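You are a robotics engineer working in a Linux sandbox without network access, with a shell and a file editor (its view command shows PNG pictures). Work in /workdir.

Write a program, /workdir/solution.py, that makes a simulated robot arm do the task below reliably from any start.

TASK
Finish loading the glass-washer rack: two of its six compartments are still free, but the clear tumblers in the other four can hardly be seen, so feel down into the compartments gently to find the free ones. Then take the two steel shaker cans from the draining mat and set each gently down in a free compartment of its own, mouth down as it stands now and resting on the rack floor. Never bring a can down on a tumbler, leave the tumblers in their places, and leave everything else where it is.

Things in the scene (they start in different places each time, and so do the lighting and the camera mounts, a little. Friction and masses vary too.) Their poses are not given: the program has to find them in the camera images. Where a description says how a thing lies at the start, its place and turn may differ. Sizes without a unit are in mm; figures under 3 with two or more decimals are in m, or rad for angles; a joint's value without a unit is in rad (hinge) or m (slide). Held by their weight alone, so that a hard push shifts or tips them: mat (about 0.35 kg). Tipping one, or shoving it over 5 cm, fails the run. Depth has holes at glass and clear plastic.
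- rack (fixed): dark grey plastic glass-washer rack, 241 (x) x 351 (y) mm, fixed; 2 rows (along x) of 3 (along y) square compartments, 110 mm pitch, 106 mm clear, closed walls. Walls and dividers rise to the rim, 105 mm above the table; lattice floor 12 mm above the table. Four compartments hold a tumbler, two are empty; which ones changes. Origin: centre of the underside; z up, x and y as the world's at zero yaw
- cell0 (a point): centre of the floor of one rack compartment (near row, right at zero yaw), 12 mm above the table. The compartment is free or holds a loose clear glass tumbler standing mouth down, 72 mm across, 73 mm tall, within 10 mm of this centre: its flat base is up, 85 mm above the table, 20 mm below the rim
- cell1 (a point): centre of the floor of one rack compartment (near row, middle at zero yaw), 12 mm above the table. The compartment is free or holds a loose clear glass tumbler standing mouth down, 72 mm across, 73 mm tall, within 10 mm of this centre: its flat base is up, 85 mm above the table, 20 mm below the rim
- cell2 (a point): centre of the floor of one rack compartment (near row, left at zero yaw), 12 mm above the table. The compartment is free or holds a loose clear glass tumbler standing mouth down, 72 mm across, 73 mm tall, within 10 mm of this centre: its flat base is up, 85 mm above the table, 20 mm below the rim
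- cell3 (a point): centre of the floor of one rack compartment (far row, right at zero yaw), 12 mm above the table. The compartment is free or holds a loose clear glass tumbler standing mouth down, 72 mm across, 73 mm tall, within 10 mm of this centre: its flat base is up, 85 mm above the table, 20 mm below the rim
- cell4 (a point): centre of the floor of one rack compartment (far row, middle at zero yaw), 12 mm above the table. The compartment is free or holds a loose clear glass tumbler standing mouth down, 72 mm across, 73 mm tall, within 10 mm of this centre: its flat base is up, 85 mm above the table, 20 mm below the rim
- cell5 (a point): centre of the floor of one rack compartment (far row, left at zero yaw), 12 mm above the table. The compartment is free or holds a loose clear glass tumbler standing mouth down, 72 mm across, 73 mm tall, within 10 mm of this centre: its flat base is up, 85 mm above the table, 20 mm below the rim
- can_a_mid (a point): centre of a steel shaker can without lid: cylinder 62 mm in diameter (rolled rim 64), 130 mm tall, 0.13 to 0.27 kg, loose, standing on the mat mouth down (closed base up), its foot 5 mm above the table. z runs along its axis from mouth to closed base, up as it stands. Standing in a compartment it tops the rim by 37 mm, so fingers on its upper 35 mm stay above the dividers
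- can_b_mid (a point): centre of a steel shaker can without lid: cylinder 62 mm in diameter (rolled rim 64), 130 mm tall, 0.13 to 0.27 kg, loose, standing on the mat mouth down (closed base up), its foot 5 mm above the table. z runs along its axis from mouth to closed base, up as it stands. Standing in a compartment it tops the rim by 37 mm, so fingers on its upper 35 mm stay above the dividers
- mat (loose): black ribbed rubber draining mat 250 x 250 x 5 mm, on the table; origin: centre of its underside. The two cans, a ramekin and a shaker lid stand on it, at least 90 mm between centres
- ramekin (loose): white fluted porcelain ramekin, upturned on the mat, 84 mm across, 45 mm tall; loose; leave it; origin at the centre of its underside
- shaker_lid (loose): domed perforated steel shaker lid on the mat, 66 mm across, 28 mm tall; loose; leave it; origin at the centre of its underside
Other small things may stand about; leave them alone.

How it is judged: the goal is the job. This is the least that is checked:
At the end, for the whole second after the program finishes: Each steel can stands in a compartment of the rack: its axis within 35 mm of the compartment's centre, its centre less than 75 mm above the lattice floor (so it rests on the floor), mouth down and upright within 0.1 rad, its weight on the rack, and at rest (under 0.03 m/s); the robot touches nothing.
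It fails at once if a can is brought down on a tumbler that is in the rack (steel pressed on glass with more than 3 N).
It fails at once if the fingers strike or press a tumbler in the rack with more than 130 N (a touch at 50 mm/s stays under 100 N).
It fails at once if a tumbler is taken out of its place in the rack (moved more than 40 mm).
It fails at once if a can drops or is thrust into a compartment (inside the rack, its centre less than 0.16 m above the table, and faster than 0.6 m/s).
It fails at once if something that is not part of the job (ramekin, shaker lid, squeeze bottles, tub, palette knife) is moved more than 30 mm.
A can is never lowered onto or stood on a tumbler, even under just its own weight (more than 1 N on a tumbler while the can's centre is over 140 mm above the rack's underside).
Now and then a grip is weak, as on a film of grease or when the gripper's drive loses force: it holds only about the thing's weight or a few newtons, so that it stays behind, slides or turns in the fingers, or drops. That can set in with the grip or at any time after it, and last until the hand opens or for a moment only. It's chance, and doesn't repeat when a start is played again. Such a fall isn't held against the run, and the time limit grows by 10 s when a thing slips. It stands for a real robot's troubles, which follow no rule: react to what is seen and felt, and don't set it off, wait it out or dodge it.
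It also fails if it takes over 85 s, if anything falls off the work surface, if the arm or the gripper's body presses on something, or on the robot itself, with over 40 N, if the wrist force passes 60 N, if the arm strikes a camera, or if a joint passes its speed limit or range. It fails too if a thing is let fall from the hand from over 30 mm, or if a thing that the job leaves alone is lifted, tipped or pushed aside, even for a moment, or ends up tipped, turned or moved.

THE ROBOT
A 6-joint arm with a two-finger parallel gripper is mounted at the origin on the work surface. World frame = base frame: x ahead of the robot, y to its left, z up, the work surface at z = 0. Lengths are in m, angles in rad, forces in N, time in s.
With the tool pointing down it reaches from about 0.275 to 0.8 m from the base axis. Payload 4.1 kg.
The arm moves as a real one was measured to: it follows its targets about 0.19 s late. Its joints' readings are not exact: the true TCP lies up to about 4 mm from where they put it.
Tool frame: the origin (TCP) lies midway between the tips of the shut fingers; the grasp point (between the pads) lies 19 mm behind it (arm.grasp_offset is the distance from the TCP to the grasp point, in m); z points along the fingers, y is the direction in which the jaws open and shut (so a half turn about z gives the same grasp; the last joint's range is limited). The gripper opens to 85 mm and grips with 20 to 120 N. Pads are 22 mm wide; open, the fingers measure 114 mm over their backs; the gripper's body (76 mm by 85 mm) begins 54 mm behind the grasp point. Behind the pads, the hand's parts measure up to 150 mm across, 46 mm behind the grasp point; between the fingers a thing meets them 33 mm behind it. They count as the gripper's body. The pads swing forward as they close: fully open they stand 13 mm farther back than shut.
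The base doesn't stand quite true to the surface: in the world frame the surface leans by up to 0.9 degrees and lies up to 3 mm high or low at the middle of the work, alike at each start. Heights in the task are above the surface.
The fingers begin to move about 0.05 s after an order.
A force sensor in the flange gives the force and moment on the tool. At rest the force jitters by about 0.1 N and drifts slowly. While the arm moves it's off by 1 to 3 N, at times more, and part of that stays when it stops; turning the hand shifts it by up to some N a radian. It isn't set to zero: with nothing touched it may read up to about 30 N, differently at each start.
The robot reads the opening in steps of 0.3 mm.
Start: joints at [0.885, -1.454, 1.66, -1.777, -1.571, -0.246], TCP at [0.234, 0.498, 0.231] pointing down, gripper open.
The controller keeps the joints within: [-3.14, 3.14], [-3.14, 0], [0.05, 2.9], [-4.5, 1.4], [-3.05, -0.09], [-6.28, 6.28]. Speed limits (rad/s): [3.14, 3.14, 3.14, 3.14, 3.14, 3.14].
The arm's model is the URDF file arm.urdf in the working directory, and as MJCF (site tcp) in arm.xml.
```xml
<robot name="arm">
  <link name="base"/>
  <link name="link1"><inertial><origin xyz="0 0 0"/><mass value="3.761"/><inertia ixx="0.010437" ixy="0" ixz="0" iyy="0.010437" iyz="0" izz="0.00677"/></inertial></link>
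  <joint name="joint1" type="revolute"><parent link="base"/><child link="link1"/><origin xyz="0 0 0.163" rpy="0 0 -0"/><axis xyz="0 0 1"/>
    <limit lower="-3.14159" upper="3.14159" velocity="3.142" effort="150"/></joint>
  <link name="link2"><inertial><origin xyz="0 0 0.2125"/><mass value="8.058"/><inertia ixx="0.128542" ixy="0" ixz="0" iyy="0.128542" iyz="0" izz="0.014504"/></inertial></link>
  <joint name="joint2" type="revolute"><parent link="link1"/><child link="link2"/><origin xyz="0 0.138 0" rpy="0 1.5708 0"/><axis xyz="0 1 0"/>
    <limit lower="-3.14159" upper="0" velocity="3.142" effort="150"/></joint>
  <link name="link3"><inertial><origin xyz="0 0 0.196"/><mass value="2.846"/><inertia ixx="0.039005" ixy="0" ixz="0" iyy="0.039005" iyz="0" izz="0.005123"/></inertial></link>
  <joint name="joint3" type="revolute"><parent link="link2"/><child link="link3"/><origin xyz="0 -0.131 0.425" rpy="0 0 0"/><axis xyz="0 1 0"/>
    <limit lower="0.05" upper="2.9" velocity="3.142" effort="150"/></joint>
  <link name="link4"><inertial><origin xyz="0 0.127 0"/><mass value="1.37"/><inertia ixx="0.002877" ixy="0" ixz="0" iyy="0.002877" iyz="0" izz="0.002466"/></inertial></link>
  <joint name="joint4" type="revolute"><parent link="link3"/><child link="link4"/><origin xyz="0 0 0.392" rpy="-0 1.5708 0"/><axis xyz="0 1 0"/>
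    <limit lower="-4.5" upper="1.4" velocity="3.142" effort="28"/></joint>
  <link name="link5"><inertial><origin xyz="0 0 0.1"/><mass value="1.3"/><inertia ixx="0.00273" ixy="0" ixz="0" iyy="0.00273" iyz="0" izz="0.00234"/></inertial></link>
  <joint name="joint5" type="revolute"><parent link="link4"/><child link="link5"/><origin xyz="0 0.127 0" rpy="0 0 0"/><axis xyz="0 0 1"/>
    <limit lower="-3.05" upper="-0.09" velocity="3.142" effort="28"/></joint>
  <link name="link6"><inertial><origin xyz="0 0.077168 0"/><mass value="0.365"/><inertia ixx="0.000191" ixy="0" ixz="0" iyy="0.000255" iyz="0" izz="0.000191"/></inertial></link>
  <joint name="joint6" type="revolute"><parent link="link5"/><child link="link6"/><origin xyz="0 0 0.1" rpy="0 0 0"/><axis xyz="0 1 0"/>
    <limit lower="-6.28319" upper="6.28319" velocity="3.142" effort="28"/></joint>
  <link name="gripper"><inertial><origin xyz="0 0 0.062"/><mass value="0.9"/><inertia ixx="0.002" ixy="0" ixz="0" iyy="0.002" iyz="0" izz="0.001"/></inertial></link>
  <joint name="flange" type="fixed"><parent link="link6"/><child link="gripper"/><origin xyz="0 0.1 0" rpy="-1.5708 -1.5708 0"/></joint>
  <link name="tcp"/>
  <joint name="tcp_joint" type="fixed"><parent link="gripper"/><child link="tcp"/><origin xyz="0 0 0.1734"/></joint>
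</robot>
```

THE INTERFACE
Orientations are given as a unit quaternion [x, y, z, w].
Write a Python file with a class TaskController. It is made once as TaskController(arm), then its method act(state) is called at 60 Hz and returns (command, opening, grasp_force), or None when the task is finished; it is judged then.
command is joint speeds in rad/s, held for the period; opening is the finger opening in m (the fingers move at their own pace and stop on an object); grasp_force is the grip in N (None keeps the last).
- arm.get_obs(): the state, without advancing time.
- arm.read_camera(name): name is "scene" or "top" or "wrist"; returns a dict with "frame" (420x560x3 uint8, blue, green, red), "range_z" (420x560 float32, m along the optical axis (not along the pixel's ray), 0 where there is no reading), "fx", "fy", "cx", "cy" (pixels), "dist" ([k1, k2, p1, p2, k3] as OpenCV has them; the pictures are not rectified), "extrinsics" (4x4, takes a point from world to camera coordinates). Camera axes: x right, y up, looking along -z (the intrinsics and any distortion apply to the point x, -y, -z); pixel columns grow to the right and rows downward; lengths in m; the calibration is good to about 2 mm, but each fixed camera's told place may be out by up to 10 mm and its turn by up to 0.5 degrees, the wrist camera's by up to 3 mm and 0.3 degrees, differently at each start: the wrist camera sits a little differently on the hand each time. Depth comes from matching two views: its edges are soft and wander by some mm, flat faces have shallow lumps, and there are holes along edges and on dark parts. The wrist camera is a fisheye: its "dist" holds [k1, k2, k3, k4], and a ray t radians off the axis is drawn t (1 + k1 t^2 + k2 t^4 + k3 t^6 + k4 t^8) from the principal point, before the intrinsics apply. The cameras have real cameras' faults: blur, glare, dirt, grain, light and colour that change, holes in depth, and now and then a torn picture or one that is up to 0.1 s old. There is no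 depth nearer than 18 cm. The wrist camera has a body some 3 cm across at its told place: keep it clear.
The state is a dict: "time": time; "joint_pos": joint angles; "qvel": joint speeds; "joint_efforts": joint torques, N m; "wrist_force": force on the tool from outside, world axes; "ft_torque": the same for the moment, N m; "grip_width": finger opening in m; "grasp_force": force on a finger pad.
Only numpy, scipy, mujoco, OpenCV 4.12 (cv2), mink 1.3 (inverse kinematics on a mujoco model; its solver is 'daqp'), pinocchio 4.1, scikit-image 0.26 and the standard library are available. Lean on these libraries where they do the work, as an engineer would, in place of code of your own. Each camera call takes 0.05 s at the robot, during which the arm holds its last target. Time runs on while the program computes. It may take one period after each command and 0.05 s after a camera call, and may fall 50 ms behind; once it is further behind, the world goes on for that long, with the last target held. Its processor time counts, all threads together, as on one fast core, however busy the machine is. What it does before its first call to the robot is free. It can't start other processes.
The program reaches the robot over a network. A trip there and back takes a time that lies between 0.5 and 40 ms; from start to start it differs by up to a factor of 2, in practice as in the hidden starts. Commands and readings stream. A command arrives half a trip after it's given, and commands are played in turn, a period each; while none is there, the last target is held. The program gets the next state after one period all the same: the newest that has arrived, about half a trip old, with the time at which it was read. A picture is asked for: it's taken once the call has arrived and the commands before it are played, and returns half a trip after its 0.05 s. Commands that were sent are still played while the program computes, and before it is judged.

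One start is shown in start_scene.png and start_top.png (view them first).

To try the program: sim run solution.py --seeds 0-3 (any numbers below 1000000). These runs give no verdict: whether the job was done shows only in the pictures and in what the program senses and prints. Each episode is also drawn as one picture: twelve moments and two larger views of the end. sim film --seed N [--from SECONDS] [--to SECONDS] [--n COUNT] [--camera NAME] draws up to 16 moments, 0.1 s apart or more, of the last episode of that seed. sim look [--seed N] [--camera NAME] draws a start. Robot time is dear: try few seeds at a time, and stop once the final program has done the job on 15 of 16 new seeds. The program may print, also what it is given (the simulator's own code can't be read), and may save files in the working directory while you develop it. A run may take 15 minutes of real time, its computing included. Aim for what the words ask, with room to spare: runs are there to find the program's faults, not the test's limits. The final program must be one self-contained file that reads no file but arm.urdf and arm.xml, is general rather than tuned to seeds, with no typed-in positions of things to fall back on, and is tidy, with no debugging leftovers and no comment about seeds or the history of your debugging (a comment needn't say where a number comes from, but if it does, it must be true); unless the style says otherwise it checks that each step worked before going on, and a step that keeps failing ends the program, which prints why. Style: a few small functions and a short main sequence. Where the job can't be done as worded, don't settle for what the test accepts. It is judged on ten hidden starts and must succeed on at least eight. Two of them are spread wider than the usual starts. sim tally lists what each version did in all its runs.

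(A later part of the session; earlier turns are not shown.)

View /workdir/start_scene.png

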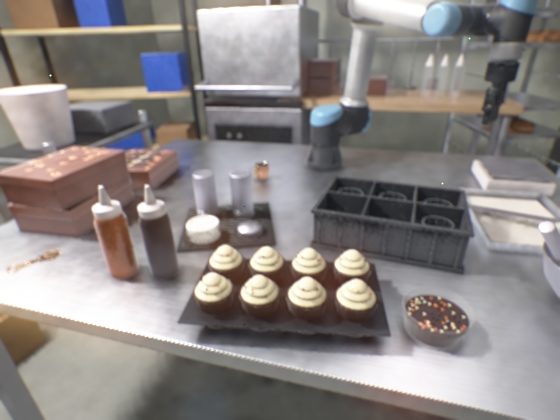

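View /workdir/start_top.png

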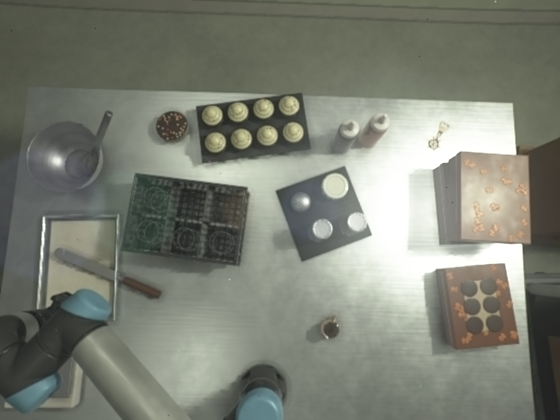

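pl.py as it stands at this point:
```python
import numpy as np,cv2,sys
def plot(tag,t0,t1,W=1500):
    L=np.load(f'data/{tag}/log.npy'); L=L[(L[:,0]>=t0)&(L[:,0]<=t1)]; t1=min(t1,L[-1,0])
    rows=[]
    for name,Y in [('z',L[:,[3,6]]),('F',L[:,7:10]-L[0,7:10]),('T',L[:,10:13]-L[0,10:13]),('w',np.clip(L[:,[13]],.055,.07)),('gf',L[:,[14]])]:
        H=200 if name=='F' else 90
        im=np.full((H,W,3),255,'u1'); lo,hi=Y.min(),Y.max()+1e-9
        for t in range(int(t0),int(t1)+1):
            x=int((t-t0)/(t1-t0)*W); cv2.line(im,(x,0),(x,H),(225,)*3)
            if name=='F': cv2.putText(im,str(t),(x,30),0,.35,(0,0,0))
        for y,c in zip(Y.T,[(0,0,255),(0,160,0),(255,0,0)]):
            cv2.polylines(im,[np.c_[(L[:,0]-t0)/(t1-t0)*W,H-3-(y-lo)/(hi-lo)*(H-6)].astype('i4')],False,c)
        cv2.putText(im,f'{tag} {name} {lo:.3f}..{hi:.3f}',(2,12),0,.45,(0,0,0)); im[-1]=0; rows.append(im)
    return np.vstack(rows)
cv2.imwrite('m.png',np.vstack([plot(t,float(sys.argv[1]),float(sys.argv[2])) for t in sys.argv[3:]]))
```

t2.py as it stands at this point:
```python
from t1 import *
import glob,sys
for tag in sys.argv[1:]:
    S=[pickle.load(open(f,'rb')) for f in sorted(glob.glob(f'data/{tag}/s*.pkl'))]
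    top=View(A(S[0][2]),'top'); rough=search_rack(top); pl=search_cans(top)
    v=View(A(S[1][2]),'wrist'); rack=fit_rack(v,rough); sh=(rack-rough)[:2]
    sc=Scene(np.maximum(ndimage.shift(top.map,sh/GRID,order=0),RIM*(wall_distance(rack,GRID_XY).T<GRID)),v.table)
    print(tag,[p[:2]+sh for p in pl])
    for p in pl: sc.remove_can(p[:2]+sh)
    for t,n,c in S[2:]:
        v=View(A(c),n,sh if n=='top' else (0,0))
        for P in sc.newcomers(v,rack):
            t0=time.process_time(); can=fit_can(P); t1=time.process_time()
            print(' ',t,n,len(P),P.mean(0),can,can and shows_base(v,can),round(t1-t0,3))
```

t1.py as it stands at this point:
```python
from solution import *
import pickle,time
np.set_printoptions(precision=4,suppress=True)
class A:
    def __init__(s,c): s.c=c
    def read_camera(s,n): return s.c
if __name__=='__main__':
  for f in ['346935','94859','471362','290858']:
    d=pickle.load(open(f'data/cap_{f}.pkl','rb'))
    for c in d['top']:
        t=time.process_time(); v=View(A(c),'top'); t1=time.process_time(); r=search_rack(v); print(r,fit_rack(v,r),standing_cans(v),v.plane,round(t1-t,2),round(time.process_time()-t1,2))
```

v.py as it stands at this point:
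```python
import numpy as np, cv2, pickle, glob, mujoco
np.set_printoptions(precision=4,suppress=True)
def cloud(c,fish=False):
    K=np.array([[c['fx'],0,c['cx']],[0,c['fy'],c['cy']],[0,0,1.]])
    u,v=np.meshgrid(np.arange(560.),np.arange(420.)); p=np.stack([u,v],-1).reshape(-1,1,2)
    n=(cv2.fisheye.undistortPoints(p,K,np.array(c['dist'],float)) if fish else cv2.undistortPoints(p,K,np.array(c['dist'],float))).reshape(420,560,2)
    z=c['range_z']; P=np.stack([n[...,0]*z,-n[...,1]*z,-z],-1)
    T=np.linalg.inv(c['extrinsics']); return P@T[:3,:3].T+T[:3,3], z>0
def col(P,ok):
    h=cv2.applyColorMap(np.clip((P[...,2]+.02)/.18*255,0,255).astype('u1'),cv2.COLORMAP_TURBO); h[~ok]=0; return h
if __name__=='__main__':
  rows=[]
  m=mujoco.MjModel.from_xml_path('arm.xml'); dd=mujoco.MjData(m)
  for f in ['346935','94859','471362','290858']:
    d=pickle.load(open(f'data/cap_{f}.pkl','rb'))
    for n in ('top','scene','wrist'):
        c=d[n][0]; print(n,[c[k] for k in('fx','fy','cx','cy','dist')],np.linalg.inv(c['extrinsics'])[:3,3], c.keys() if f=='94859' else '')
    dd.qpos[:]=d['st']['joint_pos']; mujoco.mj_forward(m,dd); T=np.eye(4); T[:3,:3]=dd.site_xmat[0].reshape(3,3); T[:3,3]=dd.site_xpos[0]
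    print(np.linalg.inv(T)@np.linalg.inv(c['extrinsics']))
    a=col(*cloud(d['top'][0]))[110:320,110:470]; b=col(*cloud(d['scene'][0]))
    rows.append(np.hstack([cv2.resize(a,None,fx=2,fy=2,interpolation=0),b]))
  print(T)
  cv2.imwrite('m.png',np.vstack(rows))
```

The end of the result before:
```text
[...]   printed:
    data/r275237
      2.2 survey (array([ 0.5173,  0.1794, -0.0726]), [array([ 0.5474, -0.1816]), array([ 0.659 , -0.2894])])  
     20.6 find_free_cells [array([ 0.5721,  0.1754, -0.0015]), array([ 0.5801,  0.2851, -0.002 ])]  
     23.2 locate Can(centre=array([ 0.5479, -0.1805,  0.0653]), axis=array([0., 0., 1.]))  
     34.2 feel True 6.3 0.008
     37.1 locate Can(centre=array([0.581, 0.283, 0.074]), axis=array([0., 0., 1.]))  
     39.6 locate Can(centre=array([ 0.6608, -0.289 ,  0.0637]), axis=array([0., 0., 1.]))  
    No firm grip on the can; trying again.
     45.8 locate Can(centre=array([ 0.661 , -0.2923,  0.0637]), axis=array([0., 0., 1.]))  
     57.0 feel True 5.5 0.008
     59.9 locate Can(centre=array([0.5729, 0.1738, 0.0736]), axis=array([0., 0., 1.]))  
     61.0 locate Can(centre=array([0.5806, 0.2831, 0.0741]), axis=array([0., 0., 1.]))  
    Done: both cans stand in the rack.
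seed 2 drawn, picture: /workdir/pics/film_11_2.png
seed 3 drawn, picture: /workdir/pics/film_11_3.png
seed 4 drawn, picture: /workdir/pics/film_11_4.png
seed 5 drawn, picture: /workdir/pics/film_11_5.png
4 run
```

```bash
cd /workdir; python pl.py 15 60 r471362 r239723 r275237
```

View /workdir/m.png

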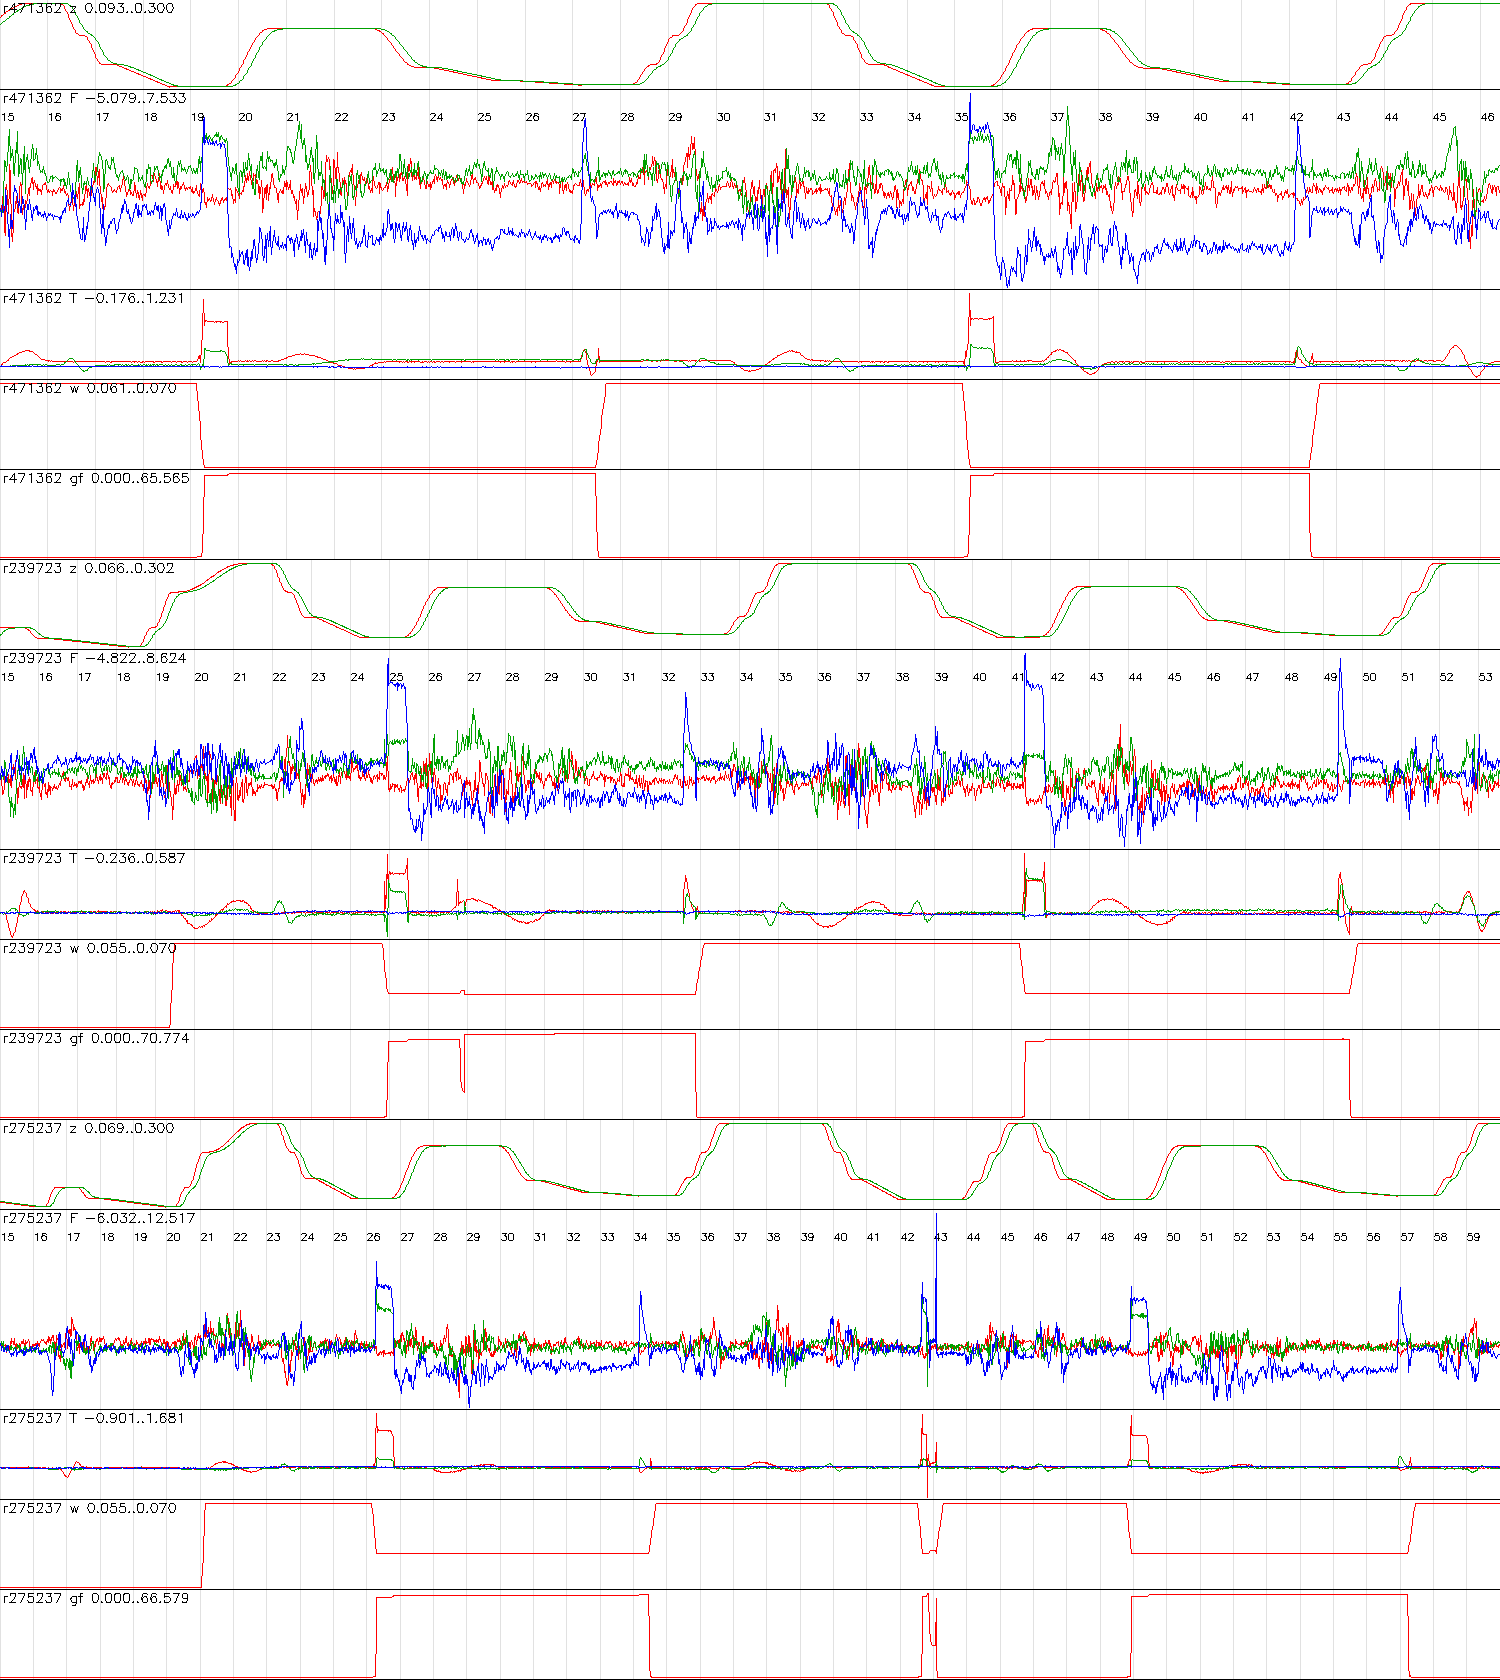

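```bash
cd /workdir; cat > droptail.py <<'E'

_FREE=np.array([[.5331,.0102],[.5048,-.208],[.4482,.2713],[.5603,.1633],[.4404,-.1954],[.5353,-.3187],[.5721,.1754],[.5801,.2851],[.5446,-.314],[.5775,-.0965],[.4445,.2734],[.4588,.1644]]).reshape(-1,2,2)
def _ffc(s,rack):
    C=rack[:2]+CELLS@turn(rack[2]).T
    p=min(_FREE,key=lambda p:sum(apart(C,x).min() for x in p))
    return [np.r_[xy,s.scene.table(xy)] for xy in p]
    yield
_Base.find_free_cells=_ffc
_tr=_Base.transfer
def _t(s,can,cell):
    if not hasattr(s,'leg'): s.leg=(can.centre,cell); s.tdrop=None
    yield from _tr(s,can,cell)
_Base.transfer=_t
_ld=_Base.load
def _l(s,*a):
    yield from _ld(s,*a)
    raise Failure('test over, first can loaded')
_Base.load=_l
_act=_Base.act
def _a(s,st):
    r=_act(s,st)
    if r and hasattr(s,'leg'):
        p=s.robot.measured_position()
        if s.tdrop is None and s.robot.opening==CLAMP and WHEN(s,p): s.tdrop=st['time']; print('DROP',st['time'],p)
        if s.tdrop and st['time']<s.tdrop+.2: return r[0],.07,r[2]
    return r
_Base.act=_a
def _near_rim(s,p,r): return s.scene.heights[apart(GRID_XY,p)<r].max()>.09 and apart(p,s.leg[0])>.08
E
cat > drop.sh <<'E'
cat solution.py devtail.py droptail.py > drop.py; echo "WHEN=lambda s,p: $2" >> drop.py; sim run drop.py --seeds $1
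E
sh drop.sh 2-4 "_near_rim(s,p,.07)"
```

```text
seed 2: ran (15.98 s, 0.32 s of it while the program computed)
  peaks (forces smoothed over 0.04 s; joint_speed as a share of its limit): {'wrist_N': 5.42, 'joint_speed': 0.4}
  printed:
    data/r471362
      3.1 survey (array([ 0.5735, -0.1058, -0.1298]), [array([0.4414, 0.248 ]), array([0.5402, 0.2306])])  
      4.7 locate Can(centre=array([0.5395, 0.2319, 0.0671]), axis=array([0., 0., 1.]))  
    DROP 10.1083 [0.5334 0.1456 0.2372]
    The can has slipped out; looking for it.
     14.6 locate Can(centre=array([0.5253, 0.2491, 0.0347]), axis=array([-0.1581, -0.9874,  0.0113]))  
    Stopped: the hand has no room or reach at the can.
seed 3: ran (20.42 s, 0.37 s of it while the program computed)
  peaks (forces smoothed over 0.04 s; joint_speed as a share of its limit): {'wrist_N': 7.32, 'joint_speed': 0.33}
  printed:
    data/r290858
      2.1 survey (array([0.5033, 0.2723, 0.0194]), [array([ 0.4594, -0.1003]), array([ 0.558 , -0.0265])])  
      3.6 locate Can(centre=array([ 0.5557, -0.0269,  0.0677]), axis=array([0., 0., 1.]))  
    No firm grip on the can; trying again.
      9.9 locate Can(centre=array([ 0.5557, -0.0284,  0.0677]), axis=array([0., 0., 1.]))  
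    DROP 15.1333 [0.528  0.0513 0.2397]
    The can has slipped out; looking for it.
     19.1 locate Can(centre=array([0.4222, 0.172 , 0.1289]), axis=array([-0.4001,  0.8938,  0.2025]))  
    Stopped: the hand has no room or reach at the can.
seed 4: ran (17.28 s, 0.36 s of it while the program computed)
  peaks (forces smoothed over 0.04 s; joint_speed as a share of its limit): {'wrist_N': 5.49, 'joint_speed': 0.51}
  printed:
    data/r239723
      3.6 survey (array([ 0.4807, -0.3118, -0.1285]), [array([0.4219, 0.3186]), array([0.4747, 0.228 ])])  
      5.9 locate Can(centre=array([0.4714, 0.2281, 0.0665]), axis=array([0., 0., 1.]))  
    DROP 12.0167 [ 0.5084 -0.074   0.2339]
    The can has slipped out; looking for it.
     15.9 locate Can(centre=array([ 0.5796, -0.2241,  0.121 ]), axis=array([ 0.0787, -0.9718,  0.2221]))  
    Stopped: the hand has no room or reach at the can.
seed 2 drawn, picture: /workdir/pics/film_14_2.png
seed 3 drawn, picture: /workdir/pics/film_14_3.png
seed 4 drawn, picture: /workdir/pics/film_14_4.png
3 run
```

```bash
cd /workdir; python -c "
import cv2,numpy as np
cv2.imwrite('m.png',np.vstack([cv2.imread(f'pics/film_14_{i}.png')[675:] for i in (2,3,4)]))"; sim film --seed 3 --from 15 --to 16.5 --n 16; python t2.py r471362 r290858 r239723
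```

View /workdir/m.png

```text
picture: /workdir/pics/part_0_3.png
r471362 [array([0.4414, 0.248 ]), array([0.5402, 0.2306])]
  4.7417 wrist 1277 [0.5405 0.2317 0.1307] Can(centre=array([0.5395, 0.2319, 0.0671]), axis=array([0., 0., 1.])) True 0.036
  4.7417 wrist 1412 [0.4504 0.2492 0.1167] Can(centre=array([0.4413, 0.25  , 0.068 ]), axis=array([0., 0., 1.])) True 0.043
  11.7583 wrist 1343 [0.5269 0.2345 0.0538] Can(centre=array([0.5257, 0.2519, 0.032 ]), axis=array([-0.1689, -0.9856,  0.0087])) True 0.036
  11.7583 wrist 1171 [0.4467 0.2323 0.0963] None None 0.042
  13.3417 wrist 2020 [0.528  0.2504 0.06  ] Can(centre=array([0.5253, 0.2491, 0.0347]), axis=array([-0.1588, -0.9872,  0.0114])) False 0.031
  13.3417 wrist 1431 [0.4493 0.2507 0.1181] Can(centre=array([0.4411, 0.25  , 0.0683]), axis=array([0., 0., 1.])) True 0.05
  14.6333 wrist 1767 [0.5259 0.239  0.0558] Can(centre=array([0.5257, 0.2509, 0.0325]), axis=array([-0.1592, -0.9872,  0.0089])) True 0.033
  14.6333 wrist 1522 [0.4464 0.2385 0.1067] Can(centre=array([0.4423, 0.2495, 0.0662]), axis=array([0., 0., 1.])) True 0.043
r290858 [array([ 0.4594, -0.1003]), array([ 0.558 , -0.0265])]
  3.6167 wrist 1294 [ 0.5564 -0.0271  0.1321] Can(centre=array([ 0.5557, -0.0269,  0.0677]), axis=array([0., 0., 1.])) True 0.05
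  3.6167 wrist 1467 [ 0.4656 -0.0962  0.1157] Can(centre=array([ 0.456 , -0.1028,  0.0691]), axis=array([0., 0., 1.])) True 0.043
  9.8583 wrist 1300 [ 0.5568 -0.0281  0.1319] Can(centre=array([ 0.5557, -0.0284,  0.0677]), axis=array([0., 0., 1.])) True 0.048
  9.8583 wrist 1410 [ 0.4646 -0.0961  0.1171] Can(centre=array([ 0.4565, -0.1027,  0.0691]), axis=array([0., 0., 1.])) True 0.04
  16.7833 wrist 3189 [0.4298 0.1754 0.1538] Can(centre=array([0.4222, 0.1721, 0.1293]), axis=array([-0.406 ,  0.8914,  0.2014])) False 0.031
  16.7833 wrist 94 [0.194  0.665  0.0243] Can(centre=array([0.1694, 0.6427, 0.009 ]), axis=array([-0.0821,  0.9961,  0.0323])) True 0.039
  17.7833 wrist 3629 [0.4265 0.171  0.1541] Can(centre=array([0.4222, 0.172 , 0.1289]), axis=array([-0.4001,  0.8938,  0.2025])) False 0.023
  17.7833 wrist 1206 [ 0.4555 -0.0823  0.0985] None None 0.035
  17.7833 wrist 168 [0.198  0.5705 0.0238] Can(centre=array([0.1709, 0.5677, 0.0117]), axis=array([ 0.0378, -0.9991,  0.0177])) False 0.048
  17.7833 wrist 344 [0.1472 0.6147 0.0477] Can(centre=array([0.1246, 0.6361, 0.033 ]), axis=array([ 0.0095, -0.9991,  0.0413])) False 0.043
  19.0667 wrist 2566 [0.4176 0.1893 0.1537] Can(centre=array([0.4226, 0.1714, 0.13  ]), axis=array([-0.4046,  0.8922,  0.2007])) True 0.031
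  19.0667 wrist 358 [0.1984 0.6027 0.0252] Can(centre=array([0.1731, 0.5947, 0.0094]), axis=array([-0.039 , -0.99  ,  0.1358])) True 0.061
  19.0667 wrist 1038 [0.1405 0.6815 0.0519] Can(centre=array([0.1265, 0.6766, 0.0336]), axis=array([-0.0114,  0.9999,  0.0113])) False 0.035
r239723 [array([0.4219, 0.3186]), array([0.4747, 0.228 ])]
  5.9333 wrist 1151 [0.472  0.228  0.1302] Can(centre=array([0.4714, 0.2281, 0.0665]), axis=array([0., 0., 1.])) True 0.034
  5.9333 wrist 1358 [0.426  0.3107 0.1161] Can(centre=array([0.4192, 0.3166, 0.0668]), axis=array([0., 0., 1.])) True 0.033
  13.6833 wrist 3241 [ 0.5779 -0.2259  0.146 ] Can(centre=array([ 0.5794, -0.2242,  0.1204]), axis=array([ 0.0819, -0.9706,  0.2263])) True 0.03
  14.6417 wrist 3255 [ 0.5818 -0.2216  0.1466] Can(centre=array([ 0.5796, -0.2241,  0.121 ]), axis=array([ 0.0787, -0.9718,  0.2221])) False 0.029
  15.925 wrist 2445 [ 0.5838 -0.2407  0.1451] Can(centre=array([ 0.5799, -0.2237,  0.1209]), axis=array([ 0.0827, -0.9717,  0.2212])) True 0.027
```

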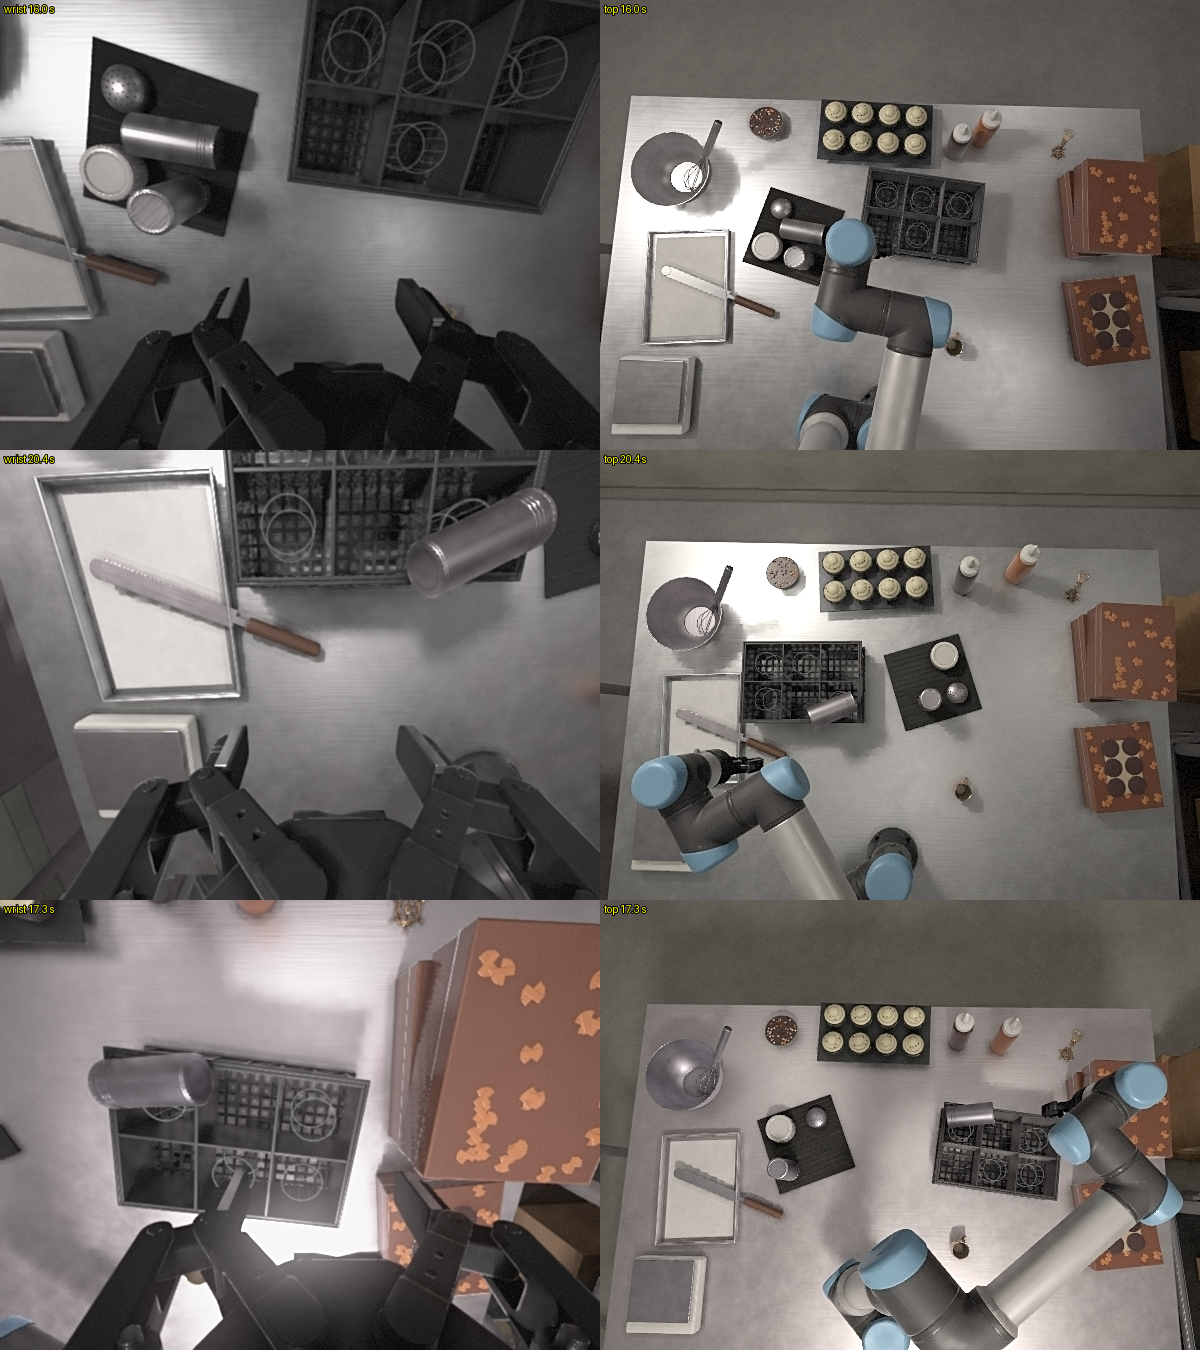

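```bash
cd /workdir; for t in r471362 r290858 r239723; do cp -r data/$t data/d1$t; done; cat > t3.py <<'E'
from t1 import *
import glob,sys
from v import cloud
rows=[]
for tag,can in [('r471362',Can(np.array([0.5257, 0.2509, 0.0325]),np.array([-0.1592, -0.9872,  0.0089]))),('r290858',Can(np.array([0.4226, 0.1714, 0.13]),np.array([-0.4046,  0.8922,  0.2007]))),('r239723',Can(np.array([ 0.5799, -0.2237,  0.1209]),np.array([ 0.0827, -0.9717,  0.2212])))]:
    c=pickle.load(open(sorted(glob.glob(f'data/d1{tag}/s*.pkl'))[-1],'rb'))[2]
    P,ok=cloud(c,True); al,ac=along_and_across(P.reshape(-1,3),can); m=(abs(al)<.09)&(ac<.04)&ok.ravel()
    r,cc=np.argwhere(m.reshape(420,560)).mean(0).astype(int); r=np.clip(r,80,340); cc=np.clip(cc,80,480); sl=np.s_[r-80:r+80,cc-80:cc+80]
    z=c['range_z']; z0=np.median(z.ravel()[m]); d=cv2.applyColorMap(np.clip((z-z0+.03)/.1*255,0,255).astype('u1'),cv2.COLORMAP_TURBO); d[~ok]=0
    im=np.full((400,720,3),255,'u1')
    for a,b in zip(al[m],ac[m]): cv2.circle(im,(int(360+a*4000),int(380-b*8000)),1,(0,0,0))
    cv2.line(im,(620,0),(620,400),(0,0,255))
    rows.append(np.hstack([cv2.resize((255*(c['frame'][sl]/255)**.6).astype('u1'),(400,400)),cv2.resize(d[sl],(400,400),interpolation=0),im]))
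cv2.imwrite('m.png',np.vstack(rows))
E
python t3.py
```

View /workdir/m.png

View /workdir/pics/part_0_3.png

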